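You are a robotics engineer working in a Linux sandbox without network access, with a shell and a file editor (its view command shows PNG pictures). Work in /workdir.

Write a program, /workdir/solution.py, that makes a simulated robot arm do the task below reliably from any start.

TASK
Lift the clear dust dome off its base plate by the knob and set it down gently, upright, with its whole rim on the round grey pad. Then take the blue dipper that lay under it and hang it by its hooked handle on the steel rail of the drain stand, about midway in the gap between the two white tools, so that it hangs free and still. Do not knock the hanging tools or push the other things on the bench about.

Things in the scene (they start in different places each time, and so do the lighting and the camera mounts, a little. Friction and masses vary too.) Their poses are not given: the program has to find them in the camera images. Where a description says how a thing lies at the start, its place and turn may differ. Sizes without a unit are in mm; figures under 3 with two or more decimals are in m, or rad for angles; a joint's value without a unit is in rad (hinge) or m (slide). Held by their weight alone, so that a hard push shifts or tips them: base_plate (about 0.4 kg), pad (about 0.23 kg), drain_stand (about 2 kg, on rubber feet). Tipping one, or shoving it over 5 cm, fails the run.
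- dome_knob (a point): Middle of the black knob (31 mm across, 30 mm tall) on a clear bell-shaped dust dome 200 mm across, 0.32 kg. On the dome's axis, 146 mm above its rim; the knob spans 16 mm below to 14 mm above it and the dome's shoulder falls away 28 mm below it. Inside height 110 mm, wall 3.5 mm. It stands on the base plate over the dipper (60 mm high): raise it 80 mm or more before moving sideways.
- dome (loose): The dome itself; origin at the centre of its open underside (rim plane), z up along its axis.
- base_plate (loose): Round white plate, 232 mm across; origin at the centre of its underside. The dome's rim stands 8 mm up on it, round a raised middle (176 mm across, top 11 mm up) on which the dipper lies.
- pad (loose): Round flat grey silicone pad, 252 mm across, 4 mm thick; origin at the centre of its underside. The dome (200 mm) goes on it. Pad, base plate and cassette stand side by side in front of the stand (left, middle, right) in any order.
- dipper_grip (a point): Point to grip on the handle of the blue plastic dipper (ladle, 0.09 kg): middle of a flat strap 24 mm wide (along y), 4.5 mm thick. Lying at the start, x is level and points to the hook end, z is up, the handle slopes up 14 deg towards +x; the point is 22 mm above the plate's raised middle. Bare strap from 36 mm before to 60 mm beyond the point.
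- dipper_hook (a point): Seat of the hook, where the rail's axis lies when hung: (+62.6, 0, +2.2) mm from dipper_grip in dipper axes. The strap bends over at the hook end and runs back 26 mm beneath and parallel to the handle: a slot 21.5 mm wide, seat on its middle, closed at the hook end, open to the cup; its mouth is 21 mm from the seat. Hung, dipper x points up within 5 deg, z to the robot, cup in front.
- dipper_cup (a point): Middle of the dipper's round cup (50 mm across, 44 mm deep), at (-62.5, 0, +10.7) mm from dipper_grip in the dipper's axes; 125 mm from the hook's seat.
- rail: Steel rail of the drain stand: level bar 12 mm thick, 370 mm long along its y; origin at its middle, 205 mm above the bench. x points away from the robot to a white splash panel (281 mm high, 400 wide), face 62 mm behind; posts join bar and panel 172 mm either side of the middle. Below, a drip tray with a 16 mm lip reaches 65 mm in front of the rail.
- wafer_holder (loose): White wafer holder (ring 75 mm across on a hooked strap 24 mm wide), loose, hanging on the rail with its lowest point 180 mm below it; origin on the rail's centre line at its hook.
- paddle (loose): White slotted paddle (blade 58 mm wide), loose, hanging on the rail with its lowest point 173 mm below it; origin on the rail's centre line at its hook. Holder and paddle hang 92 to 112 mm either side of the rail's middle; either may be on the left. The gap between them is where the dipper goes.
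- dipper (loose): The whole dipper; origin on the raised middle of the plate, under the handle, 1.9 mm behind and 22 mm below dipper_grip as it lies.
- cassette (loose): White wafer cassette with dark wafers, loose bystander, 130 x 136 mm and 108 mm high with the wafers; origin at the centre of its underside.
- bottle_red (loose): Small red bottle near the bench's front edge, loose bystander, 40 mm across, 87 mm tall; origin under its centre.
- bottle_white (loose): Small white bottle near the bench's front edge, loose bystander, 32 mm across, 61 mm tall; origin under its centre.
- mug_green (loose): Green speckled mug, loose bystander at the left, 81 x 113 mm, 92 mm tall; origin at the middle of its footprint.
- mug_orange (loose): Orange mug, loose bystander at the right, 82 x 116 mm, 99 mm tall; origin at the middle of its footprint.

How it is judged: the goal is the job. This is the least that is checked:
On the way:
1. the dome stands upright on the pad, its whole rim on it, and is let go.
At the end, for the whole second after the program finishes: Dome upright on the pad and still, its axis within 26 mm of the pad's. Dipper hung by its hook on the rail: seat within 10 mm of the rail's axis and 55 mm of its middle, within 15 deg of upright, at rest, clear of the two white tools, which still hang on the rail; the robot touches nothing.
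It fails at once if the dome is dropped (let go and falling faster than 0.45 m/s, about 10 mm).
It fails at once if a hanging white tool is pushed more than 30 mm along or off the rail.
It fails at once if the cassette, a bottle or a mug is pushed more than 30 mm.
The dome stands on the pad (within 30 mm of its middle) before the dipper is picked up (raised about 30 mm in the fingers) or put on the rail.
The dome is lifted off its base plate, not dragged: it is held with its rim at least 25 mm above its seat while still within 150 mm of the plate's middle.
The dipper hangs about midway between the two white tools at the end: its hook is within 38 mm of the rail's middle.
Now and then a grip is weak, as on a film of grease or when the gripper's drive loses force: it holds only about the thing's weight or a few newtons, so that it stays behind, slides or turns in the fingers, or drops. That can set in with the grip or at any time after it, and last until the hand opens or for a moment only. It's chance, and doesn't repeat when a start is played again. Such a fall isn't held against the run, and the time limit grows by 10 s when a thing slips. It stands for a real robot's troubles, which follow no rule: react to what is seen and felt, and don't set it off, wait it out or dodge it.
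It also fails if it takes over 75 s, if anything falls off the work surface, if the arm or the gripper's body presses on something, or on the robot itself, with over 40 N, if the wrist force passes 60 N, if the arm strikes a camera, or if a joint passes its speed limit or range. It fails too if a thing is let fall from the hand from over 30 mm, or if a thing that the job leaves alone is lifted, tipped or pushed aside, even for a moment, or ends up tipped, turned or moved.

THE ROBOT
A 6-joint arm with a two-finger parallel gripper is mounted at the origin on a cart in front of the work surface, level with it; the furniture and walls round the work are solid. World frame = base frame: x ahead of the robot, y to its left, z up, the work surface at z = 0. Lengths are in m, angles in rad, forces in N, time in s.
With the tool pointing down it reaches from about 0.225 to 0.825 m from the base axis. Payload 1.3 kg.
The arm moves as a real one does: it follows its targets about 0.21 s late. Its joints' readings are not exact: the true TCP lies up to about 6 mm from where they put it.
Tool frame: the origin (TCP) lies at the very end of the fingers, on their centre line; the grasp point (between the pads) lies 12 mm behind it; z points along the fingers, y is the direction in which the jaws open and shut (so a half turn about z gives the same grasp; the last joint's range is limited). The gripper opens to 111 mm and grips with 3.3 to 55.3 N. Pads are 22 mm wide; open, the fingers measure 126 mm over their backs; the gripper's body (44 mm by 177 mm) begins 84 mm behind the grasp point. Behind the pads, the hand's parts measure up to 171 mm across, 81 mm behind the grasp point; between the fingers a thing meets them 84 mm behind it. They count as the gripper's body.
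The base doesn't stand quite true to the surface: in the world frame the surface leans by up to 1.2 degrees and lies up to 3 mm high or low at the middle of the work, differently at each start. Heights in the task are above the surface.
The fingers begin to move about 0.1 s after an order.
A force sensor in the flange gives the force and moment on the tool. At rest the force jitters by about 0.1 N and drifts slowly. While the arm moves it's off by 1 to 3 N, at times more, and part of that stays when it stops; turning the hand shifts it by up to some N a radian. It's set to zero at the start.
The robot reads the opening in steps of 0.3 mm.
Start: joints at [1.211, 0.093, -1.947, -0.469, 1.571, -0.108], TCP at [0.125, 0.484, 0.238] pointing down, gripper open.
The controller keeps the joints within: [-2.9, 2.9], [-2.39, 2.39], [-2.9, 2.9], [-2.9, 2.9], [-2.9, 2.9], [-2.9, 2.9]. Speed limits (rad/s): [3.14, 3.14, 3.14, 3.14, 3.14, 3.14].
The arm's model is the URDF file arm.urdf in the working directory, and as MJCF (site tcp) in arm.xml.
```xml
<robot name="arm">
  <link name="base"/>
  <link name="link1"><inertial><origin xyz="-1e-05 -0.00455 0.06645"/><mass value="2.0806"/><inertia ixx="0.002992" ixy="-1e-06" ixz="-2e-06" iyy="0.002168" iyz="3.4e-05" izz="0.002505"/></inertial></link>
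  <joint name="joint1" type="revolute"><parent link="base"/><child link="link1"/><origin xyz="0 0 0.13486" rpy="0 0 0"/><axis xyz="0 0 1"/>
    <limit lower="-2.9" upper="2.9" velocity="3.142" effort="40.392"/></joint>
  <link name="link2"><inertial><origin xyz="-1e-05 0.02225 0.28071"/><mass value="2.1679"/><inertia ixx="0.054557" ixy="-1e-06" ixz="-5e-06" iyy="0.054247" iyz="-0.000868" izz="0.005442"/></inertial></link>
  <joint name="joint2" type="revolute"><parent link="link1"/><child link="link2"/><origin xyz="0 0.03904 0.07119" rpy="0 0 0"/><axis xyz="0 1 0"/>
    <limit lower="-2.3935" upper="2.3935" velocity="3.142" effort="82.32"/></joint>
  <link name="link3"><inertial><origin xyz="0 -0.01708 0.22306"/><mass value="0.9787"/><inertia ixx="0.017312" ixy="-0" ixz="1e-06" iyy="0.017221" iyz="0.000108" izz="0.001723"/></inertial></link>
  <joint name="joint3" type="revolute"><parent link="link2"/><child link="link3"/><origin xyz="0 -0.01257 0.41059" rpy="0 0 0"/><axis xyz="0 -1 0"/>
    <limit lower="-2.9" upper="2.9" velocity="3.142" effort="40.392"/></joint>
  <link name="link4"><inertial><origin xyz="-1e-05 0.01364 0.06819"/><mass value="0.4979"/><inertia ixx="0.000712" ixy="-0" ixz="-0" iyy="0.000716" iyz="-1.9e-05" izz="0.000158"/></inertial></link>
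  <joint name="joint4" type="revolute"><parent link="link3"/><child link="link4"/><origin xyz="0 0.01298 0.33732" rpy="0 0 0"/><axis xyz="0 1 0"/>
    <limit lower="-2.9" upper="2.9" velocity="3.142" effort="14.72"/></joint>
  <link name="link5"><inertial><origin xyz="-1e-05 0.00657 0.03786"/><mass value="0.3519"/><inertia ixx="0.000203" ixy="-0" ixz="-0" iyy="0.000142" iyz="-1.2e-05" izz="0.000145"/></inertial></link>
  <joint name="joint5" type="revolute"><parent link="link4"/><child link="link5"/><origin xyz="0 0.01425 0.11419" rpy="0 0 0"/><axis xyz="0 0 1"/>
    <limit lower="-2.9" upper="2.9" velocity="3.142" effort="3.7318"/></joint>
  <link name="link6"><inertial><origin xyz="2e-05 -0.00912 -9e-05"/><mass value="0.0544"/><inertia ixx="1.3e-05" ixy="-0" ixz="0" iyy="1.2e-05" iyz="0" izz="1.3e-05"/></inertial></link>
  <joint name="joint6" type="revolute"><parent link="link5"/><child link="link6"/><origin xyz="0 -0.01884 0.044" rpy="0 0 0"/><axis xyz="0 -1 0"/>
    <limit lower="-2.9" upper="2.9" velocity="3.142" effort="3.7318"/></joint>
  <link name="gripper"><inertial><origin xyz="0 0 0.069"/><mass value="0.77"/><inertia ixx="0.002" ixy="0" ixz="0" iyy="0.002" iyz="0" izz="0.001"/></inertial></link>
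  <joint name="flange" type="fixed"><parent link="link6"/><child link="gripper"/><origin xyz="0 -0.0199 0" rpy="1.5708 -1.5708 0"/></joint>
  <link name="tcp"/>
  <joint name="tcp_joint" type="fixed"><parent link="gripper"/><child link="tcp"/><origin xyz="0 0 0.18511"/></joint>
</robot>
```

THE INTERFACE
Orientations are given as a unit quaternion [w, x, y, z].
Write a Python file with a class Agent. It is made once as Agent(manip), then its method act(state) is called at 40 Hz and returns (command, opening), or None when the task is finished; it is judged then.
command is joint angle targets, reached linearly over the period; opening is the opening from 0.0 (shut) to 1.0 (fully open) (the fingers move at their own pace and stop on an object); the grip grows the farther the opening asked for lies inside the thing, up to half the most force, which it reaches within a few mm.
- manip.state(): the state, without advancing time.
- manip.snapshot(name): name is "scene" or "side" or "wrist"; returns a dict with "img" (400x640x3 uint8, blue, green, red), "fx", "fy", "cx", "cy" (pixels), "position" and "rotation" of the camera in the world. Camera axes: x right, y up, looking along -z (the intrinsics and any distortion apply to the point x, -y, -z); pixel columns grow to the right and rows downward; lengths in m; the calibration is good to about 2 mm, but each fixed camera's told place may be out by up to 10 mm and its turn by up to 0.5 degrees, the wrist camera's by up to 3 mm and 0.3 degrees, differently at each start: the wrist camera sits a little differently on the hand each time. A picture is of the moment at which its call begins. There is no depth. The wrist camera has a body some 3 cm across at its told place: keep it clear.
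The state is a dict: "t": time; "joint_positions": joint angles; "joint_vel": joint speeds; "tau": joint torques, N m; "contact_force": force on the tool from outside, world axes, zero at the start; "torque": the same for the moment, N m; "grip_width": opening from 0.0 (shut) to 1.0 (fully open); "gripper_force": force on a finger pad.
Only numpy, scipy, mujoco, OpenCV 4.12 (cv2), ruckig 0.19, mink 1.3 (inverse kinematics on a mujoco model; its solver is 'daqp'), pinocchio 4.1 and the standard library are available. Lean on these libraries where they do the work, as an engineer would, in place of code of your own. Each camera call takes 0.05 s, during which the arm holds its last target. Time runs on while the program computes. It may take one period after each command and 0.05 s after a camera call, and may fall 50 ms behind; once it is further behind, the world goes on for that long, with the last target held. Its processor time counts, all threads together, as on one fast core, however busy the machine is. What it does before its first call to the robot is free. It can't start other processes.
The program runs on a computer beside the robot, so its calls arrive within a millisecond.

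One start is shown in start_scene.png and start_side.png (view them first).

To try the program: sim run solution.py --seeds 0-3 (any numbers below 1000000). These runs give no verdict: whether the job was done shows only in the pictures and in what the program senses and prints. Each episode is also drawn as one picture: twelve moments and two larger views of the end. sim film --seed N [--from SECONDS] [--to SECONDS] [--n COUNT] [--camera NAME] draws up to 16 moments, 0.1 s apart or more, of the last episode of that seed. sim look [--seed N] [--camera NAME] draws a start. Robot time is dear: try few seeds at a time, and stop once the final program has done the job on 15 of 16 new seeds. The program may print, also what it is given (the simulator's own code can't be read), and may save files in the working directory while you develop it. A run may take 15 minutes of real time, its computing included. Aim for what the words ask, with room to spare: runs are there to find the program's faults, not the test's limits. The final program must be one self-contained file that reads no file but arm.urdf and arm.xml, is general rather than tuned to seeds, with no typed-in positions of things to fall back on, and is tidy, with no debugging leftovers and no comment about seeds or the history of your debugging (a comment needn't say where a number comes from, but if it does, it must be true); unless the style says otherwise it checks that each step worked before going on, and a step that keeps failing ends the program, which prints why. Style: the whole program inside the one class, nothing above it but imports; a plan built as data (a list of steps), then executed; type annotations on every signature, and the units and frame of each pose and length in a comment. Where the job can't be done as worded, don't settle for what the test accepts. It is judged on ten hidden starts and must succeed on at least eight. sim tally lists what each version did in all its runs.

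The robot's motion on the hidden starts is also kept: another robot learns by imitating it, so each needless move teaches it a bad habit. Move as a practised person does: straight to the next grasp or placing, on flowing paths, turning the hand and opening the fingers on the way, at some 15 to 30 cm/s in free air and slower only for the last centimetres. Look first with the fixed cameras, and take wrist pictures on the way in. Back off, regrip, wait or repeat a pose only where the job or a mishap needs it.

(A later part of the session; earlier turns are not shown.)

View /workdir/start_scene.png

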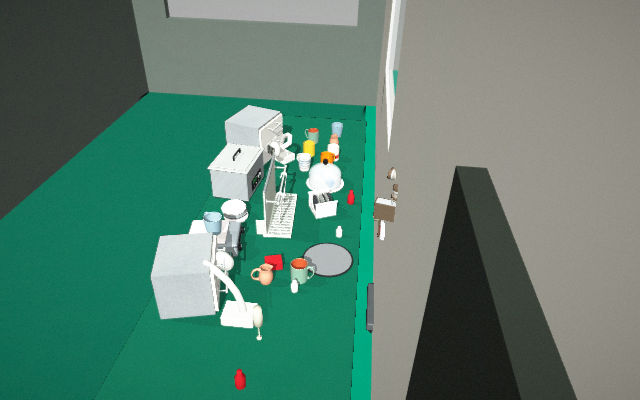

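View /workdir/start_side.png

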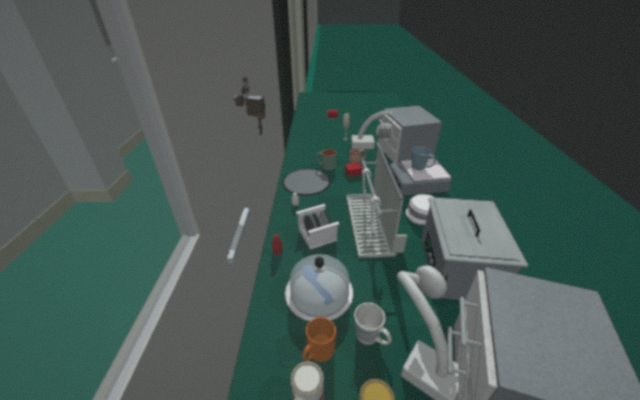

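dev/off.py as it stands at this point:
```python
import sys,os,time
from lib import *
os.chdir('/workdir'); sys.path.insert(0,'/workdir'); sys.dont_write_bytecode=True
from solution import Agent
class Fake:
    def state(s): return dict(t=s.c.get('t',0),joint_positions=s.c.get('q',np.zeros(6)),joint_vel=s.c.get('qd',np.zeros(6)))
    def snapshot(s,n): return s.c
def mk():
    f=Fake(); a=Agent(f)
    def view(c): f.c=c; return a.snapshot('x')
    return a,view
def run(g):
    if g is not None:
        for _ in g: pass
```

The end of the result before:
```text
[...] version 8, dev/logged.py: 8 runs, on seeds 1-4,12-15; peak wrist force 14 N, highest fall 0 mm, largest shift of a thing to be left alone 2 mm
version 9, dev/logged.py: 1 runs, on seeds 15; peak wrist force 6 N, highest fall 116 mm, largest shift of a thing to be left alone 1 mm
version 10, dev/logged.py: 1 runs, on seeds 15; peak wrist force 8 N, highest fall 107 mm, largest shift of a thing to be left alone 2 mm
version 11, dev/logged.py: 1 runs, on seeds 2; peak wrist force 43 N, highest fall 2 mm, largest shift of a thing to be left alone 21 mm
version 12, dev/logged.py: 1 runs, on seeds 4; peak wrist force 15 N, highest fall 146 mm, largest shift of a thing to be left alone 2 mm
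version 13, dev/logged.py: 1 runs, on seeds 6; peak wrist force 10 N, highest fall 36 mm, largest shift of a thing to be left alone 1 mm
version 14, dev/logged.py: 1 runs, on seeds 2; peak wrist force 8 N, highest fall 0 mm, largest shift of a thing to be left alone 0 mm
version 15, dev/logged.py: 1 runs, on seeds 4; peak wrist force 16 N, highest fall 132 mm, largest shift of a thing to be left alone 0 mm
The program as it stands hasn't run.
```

```bash
cd /workdir && tail -5 solution.py; cat dev/lib.py; cat dev/rep.py; cat dev/sum.py; cd dev; cat > b.py <<'E'
from off import *
import glob
d=load(glob.glob('dev/logs/091524*.pkl')[0]); a,view=mk()
print(len(d['pics']), [(i,round(p['t'],1),p['tag']) for i,p in enumerate(d['pics'])][-12:])
ims=[]
for i in range(len(d['pics'])-6,len(d['pics'])):
    v=view(d['pics'][i]); im=v.image.copy()
    for x,y in a.blue_border(v): cv2.circle(im,(int(x),int(y)),1,(0,0,255),-1)
    ims.append(im)
cv2.imwrite('dev/o.png',np.vstack([np.hstack(ims[i:i+2]) for i in (0,2,4)]))
E
python3 b.py
```

View /workdir/dev/o.png

```text
        frame, share = self.fit(view, self.dipper_shape, points, guess, [0.005, 0.02, 0.02, 0.05, 0.3, 0.05])
        x, y, z, _ = np.linalg.inv(self.rail) @ frame @ self.tilted(self.STRAP_SLOPE) @ [*self.SEAT, 1]  # m, rail's frame
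        if share < 0.6 or np.hypot(x, z) > 0.008 or abs(y) > 0.03:
            return None
        return self.PLUMB + self.pose(np.linalg.inv(guess) @ frame)[4]
import numpy as np, mujoco, cv2, pickle
from scipy.spatial.transform import Rotation as Rot
np.set_printoptions(precision=4,suppress=True,linewidth=150)
M=mujoco.MjModel.from_xml_path('/workdir/arm.xml'); D=mujoco.MjData(M)
def fk(q):
    D.qpos[:]=q; mujoco.mj_kinematics(M,D); return D.site_xpos[0].copy(), D.site_xmat[0].reshape(3,3).copy()
def camR(c): return Rot.from_quat(c['rotation'],scalar_first=True).as_matrix()@np.diag([1,-1,-1])
def proj(c,P):
    p=(np.asarray(P)-c['position'])@camR(c); return np.stack([c['fx']*p[...,0]/p[...,2]+c['cx'],c['fy']*p[...,1]/p[...,2]+c['cy']],-1)
def back(c,uv,z=0):
    uv=np.asarray(uv,float); d=np.stack([(uv[...,0]-c['cx'])/c['fx'],(uv[...,1]-c['cy'])/c['fy'],np.ones(uv.shape[:-1])],-1)@camR(c).T
    return c['position']+d*((z-c['position'][2])/d[...,2])[...,None]
def ortho(c,z=0,res=0.002,xr=(0.1,1.0),yr=(-0.7,0.7)):
    xs=np.arange(xr[1],xr[0],-res); ys=np.arange(yr[1],yr[0],-res)
    X,Y=np.meshgrid(xs,ys,indexing='ij'); uv=proj(c,np.stack([X,Y,X*0+z],-1)).astype(np.float32)
    return cv2.remap(c['img'],uv[...,0],uv[...,1],cv2.INTER_CUBIC)
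def plot(series,t,fn,W=1600,H=240):
    ims=[]
    cols=[(255,0,0),(0,160,0),(0,0,255),(200,0,200),(0,170,200),(0,0,0)]
    t=np.array(t)
    for name,y in series:
        y=np.array(y,float).reshape(len(t),-1); im=np.full((H,W,3),255,np.uint8); lo,hi=y.min(),y.max()+1e-9
        X=(t-t[0])/(t[-1]-t[0])*(W-1)
        for s in range(int(t[0])+1,int(t[-1])+1):
            x=int((s-t[0])/(t[-1]-t[0])*(W-1)); cv2.line(im,(x,0),(x,H),(225,225,225)); cv2.putText(im,str(s),(x,H-3),0,0.35,(0,0,0))
        for j in range(y.shape[1]): cv2.polylines(im,[np.c_[X,(hi-y[:,j])/(hi-lo)*(H-20)+10].astype(np.int32)],False,cols[j%6],1,cv2.LINE_AA)
        cv2.putText(im,f'{name} [{lo:.3f},{hi:.3f}]',(5,14),0,0.5,(0,0,0)); im[-1]=0; ims.append(im)
    cv2.imwrite(fn,np.vstack(ims))

def load(fn):
    import glob
    d=dict(pics=[],log=[])
    for g in [fn]+sorted(glob.glob(fn+'.*')):
      with open(g,'rb') as f:
        while True:
            try: r=pickle.load(f)
            except Exception: break
            if isinstance(r,dict): return r
            d['pics' if r[0]=='pic' else 'log'].append(r[1])
    return d
import sys,glob
from off import *
fn=glob.glob(f'dev/logs/*{sys.argv[1]}*.pkl')[-1] if len(sys.argv)>1 else sorted(glob.glob('dev/logs/*.pkl'),key=os.path.getmtime)[-1]
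d=load(fn); a,view=mk(); L=d['log']; t=np.array([l['t'] for l in L])
H=np.array([a.hand_at(l['joint_positions']) for l in L]); P=H[:,:3,3]
sp=np.r_[0,0,np.linalg.norm(P[2:]-P[:-2],axis=1)/(t[2:]-t[:-2])]
plot([('z',P[:,2]),('speed',sp),('F',[l['contact_force'] for l in L]),('w, grip/50',[[l['grip_width'],l['gripper_force']/50,l['open']/.111] for l in L]),('qd',[l['joint_vel'] for l in L]),('cpu',[min(l['cpu'],0.12) for l in L])],t,'dev/o2.png',1900,200)
for c in d['pics']:
    if c['name']!='wrist': continue
    e=next((l['est'] for l in L if l['t']>c['t']+0.16),L[-1]['est']); v=view(c); s=f"{c['t']:.2f} {c['tag'][:14]:14} hand{a.pose(v.hand)[:5].round(3)} {''.join(k[0] if x>c['t'] else '-' for k,x in e['seen'].items())} "
    if 'dome' in c['tag']: s+=f"knob{e['knob']} pad{e['pad'][:2]} yaw {a.pose(e['dipper'])[3]:.2f} {e['knob_depths'][-1:]}"
    elif 'grip dipper' in c['tag'] or 'find' in c['tag']: s+=f"dip{a.pose(e['dipper'])}"
    else: s+=f"held{a.pose(e['held'])[[0,2,4]]} rail {a.pose(e['rail'])[:4]} inhook{(np.linalg.inv(v.hand@e['held']@a.frame([0,0,0,0,a.STRAP_SLOPE,0]))@e['rail'])[[0,2],3]}"
    print(s)
ims=[]
for i,c in enumerate(d['pics']):
    if c['name']=='wrist' and (len(sys.argv)<3 or float(sys.argv[2])<=c['t']<=float(sys.argv[3])):
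        im=cv2.resize(c['img'],(320,200),interpolation=cv2.INTER_AREA); cv2.putText(im,f"{i} {c['t']:.2f}",(5,15),0,0.5,(0,255,255),1); ims.append(im)
while len(ims)%6: ims.append(ims[0]*0)
cv2.imwrite('dev/o.png',np.vstack([np.hstack(ims[i:i+6]) for i in range(0,len(ims),6)]))
import sys,glob
from off import *
n=int(sys.argv[1]); rows=[]; tr=[]
for fn in sorted(glob.glob('dev/logs/*.pkl'),key=os.path.getmtime)[-n:]:
    d=load(fn); a,view=mk(); L=d['log']; E=L[-1]['est']; S=a.frame([0,0,0,0,a.STRAP_SLOPE,0])
    print(fn[9:-4],f"T={L[-1]['t']:.1f} plate{E['plate'].round(3)} pad{E['pad'][:2].round(3)} padfix{((E['pad']-E['pad_guess'])[:2]*1000).round()} dome-pad{((E['knob']-E['pad'])*1000).round(1)} rail{a.pose(E['rail'])[:4].round(3)} tilt {np.degrees(E['hang_tilt']):.0f} head {np.degrees(a.pose(E['dipper'])[3]):.0f} dz {(E['dipper'][2,3]-E['plate'][2]-.033)*1000:.1f} held{a.pose(E['held'])[[0,2,4]]} cpu {max(l['cpu'] for l in L[1:]):.3f}")
    hk=[l for l in L if l['step'] in('hook dipper','let dipper hang')]
    if hk:
        U=np.array([(np.linalg.inv(a.hand_at(l['joint_positions'])@E['held']@S)@E['rail'])[[0,2],3] for l in hk])*1000; tr.append(U)
        F=np.array([l['contact_force'] for l in hk]); k=[l['step'] for l in hk].index('let dipper hang') if hk[-1]['step']!='hook dipper' else len(hk)-1
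        ins=U[:k+8][(U[:k+8,0]>36)]
        print('    n in slot',ins[:,1].min().round(1) if len(ins) else '',ins[:,1].max().round(1) if len(ins) else '','dF hook',np.abs(F[max(k-30,0):k]-np.median(F[max(k-45,0):k-20],0)).max(0).round(1),'dF pivot',(F[k:]-np.median(F[k-10:k],0)).min(0).round(1),(F[k:]-np.median(F[k-10:k],0)).max(0).round(1),'grip',round(hk[-12]['gripper_force'],1))
    ch=[c for c in d['pics'] if c['tag']=='check dipper']; a.rail=E['rail']; T=[]
    for c in ch:
        g=a.hanging_tilt(view(c))
        try:
            while 1: next(g)
        except StopIteration as e: T.append(None if e.value is None else round(float(np.degrees(e.value)),1))
    print('    hang',T)
    W=[c for c in d['pics'] if c['name']=='wrist']
    pick=lambda tag,i:cv2.resize(([c for c in W if c['tag']==tag] or [W[-1]])[i]['img'],(384,240),interpolation=cv2.INTER_AREA)
    rows.append(np.hstack([pick('grip dome',-1),pick('set dome on pad',-1),pick('grip dipper',-1),pick('hook dipper',-1),pick('',-1)]))
im=np.full((480,1920,3),255,np.uint8); X=lambda U:np.c_[(U[:,0]+20)*7,(5-U[:,1])*7].astype(np.int32)
cv2.polylines(im,[X(np.array([(-20,0),(60,0),(71.5,-11),(71.5,-15),(60.5,-26),(47.5,-26),(41.4,-30.3)]))],False,(220,220,220),int(16.5*7))
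cv2.polylines(im,[X(np.array([(-20,0),(60,0),(71.5,-11),(71.5,-15),(60.5,-26),(47.5,-26),(41.4,-30.3)]))],False,(200,80,0),int(4.5*7))
for i,U in enumerate(tr): cv2.polylines(im,[X(U)],False,[(0,0,255),(0,140,0),(0,0,0),(200,0,200)][i%4],1,cv2.LINE_AA)
cv2.imwrite('dev/o.png',np.vstack(rows+[im]))
44 [(32, 13.2, 'grip dipper'), (33, 13.5, 'grip dipper'), (34, 13.8, 'grip dipper'), (35, 14.0, 'grip dipper'), (36, 14.3, 'grip dipper'), (37, 14.8, 'carry dipper'), (38, 15.1, 'carry dipper'), (39, 15.4, 'carry dipper'), (40, 15.9, 'carry dipper'), (41, 16.4, 'carry dipper'), (42, 17.5, 'carry dipper'), (43, 18.6, 'carry dipper')]
```

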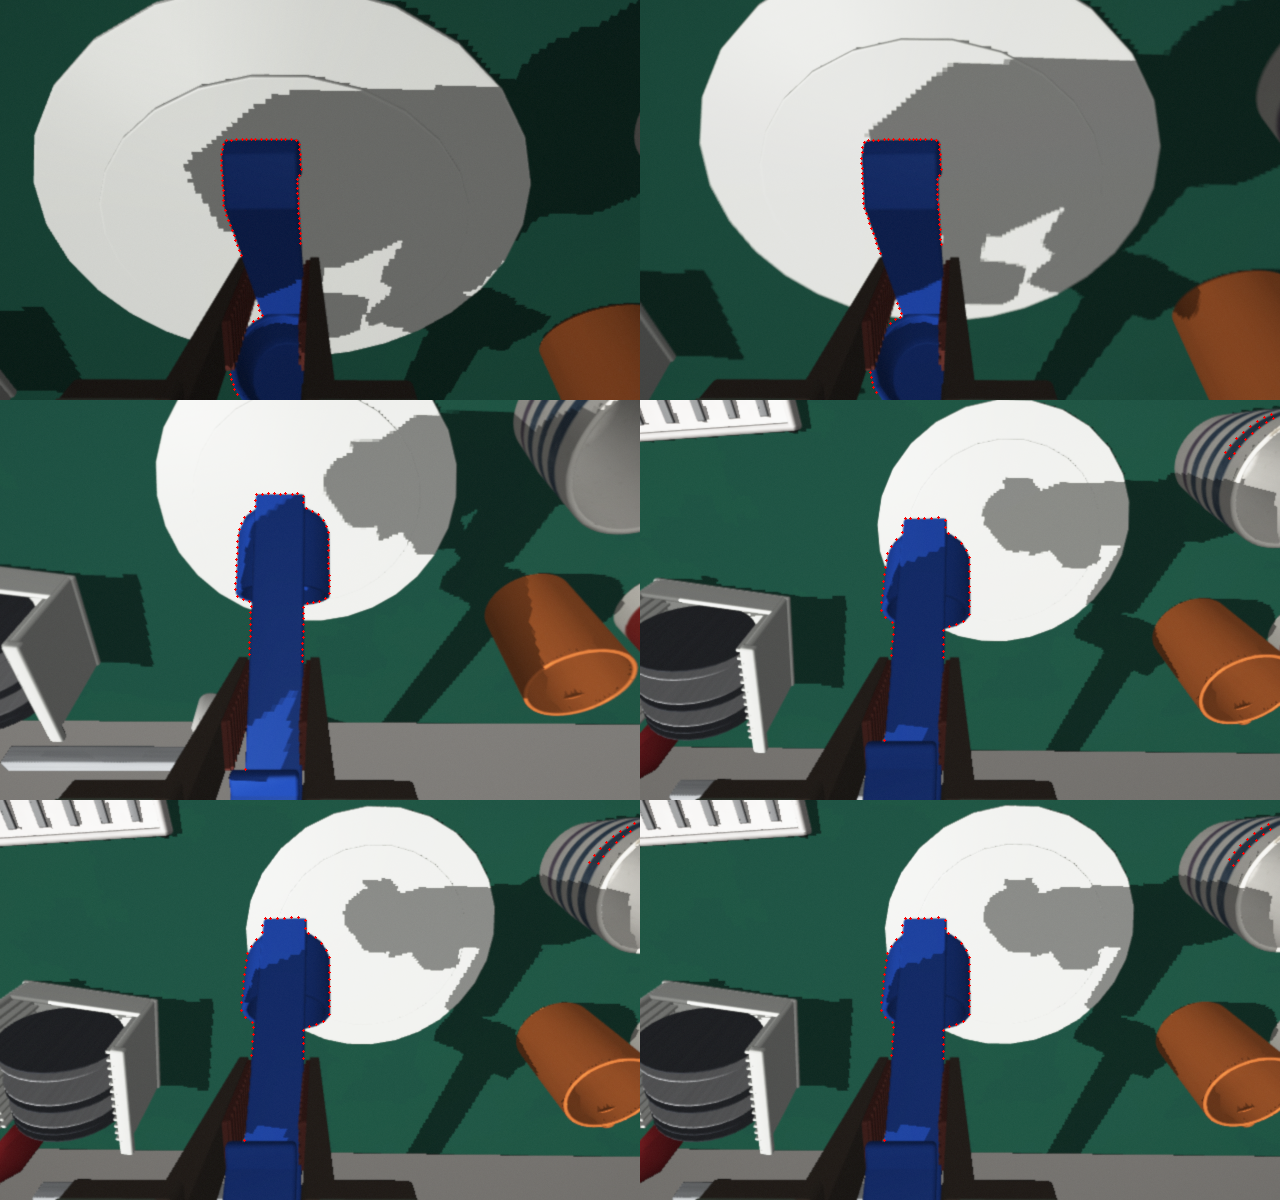

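```bash
cd /workdir/dev; cat > b.py <<'E'
from off import *
import glob
d=load(glob.glob('dev/logs/091524*.pkl')[0]); a,view=mk()
a.held=d['pics'][39]['est']['held']
ims=[]
for i in (40,41):
    v=view(d['pics'][i]); pts=a.blue_border(v); R=[]
    for slide in (0,0.025,0.05):
      for tilt in np.arange(0.1,2.6,0.35):
        g=a.tilted(tilt + a.STRAP_SLOPE) @ a.shift([-slide, a.held[1, 3], 0]) @ a.tilted(-a.STRAP_SLOPE)
        f,sh=a.fit(v,a.dipper_shape,pts,v.hand@g,[0.01, 0.004, 0.01, 0.02, 0.3, 0.02]); h=np.linalg.inv(v.hand)@f
        R.append((sh,slide,tilt,np.arctan2(h[2,0],h[0,0]),np.linalg.inv(h@a.tilted(a.STRAP_SLOPE))[:3,3],f))
    R.sort(key=lambda r:-r[0])
    for r in R[:5]: print(i,r[:5])
    for r in R[:2]:
        im=v.image.copy(); f=r[5]
        for p in a.dipper_shape: cv2.polylines(im,[cv2.convexHull(a.project(v,p@f[:3,:3].T+f[:3,3]).astype(np.int32))],True,(0,255,255),1)
        for x,y in pts: cv2.circle(im,(int(x),int(y)),1,(0,0,255),-1)
        ims.append(im)
cv2.imwrite('dev/o.png',np.vstack([np.hstack(ims[i:i+2]) for i in (0,2)]))
E
python3 b.py
```

View /workdir/dev/o.png

```text
40 (0.7971014492753623, 0, np.float64(1.5), np.float64(2.286667808039283), array([0.0117, 0.0014, 0.0102]))
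40 (0.7246376811594203, 0.025, np.float64(2.1999999999999997), np.float64(2.2039907616502337), array([0.0146, 0.0016, 0.0145]))
40 (0.7101449275362319, 0, np.float64(2.1999999999999997), np.float64(2.2002099829883965), array([0.0139, 0.0019, 0.0157]))
40 (0.7101449275362319, 0, np.float64(2.55), np.float64(2.1986420945829197), array([0.014 , 0.002 , 0.0157]))
40 (0.6956521739130435, 0.025, np.float64(2.55), np.float64(2.1998144569570774), array([0.0144, 0.0017, 0.0151]))
41 (0.2727272727272727, 0.025, np.float64(2.1999999999999997), np.float64(2.1857688875744135), array([ 0.0056, -0.0014,  0.0104]))
41 (0.24242424242424243, 0, np.float64(1.5), np.float64(2.0606288309420524), array([ 0.0081, -0.0006,  0.0151]))
41 (0.21212121212121213, 0, np.float64(2.55), np.float64(2.834672620477453), array([-0.0059,  0.0046,  0.0072]))
41 (0.21212121212121213, 0.025, np.float64(1.85), np.float64(2.090005923060626), array([ 0.0082, -0.0003,  0.0157]))
41 (0.19696969696969696, 0.025, np.float64(0.7999999999999999), np.float64(1.0184555384459812), array([-0.0146,  0.0029,  0.0286]))
```

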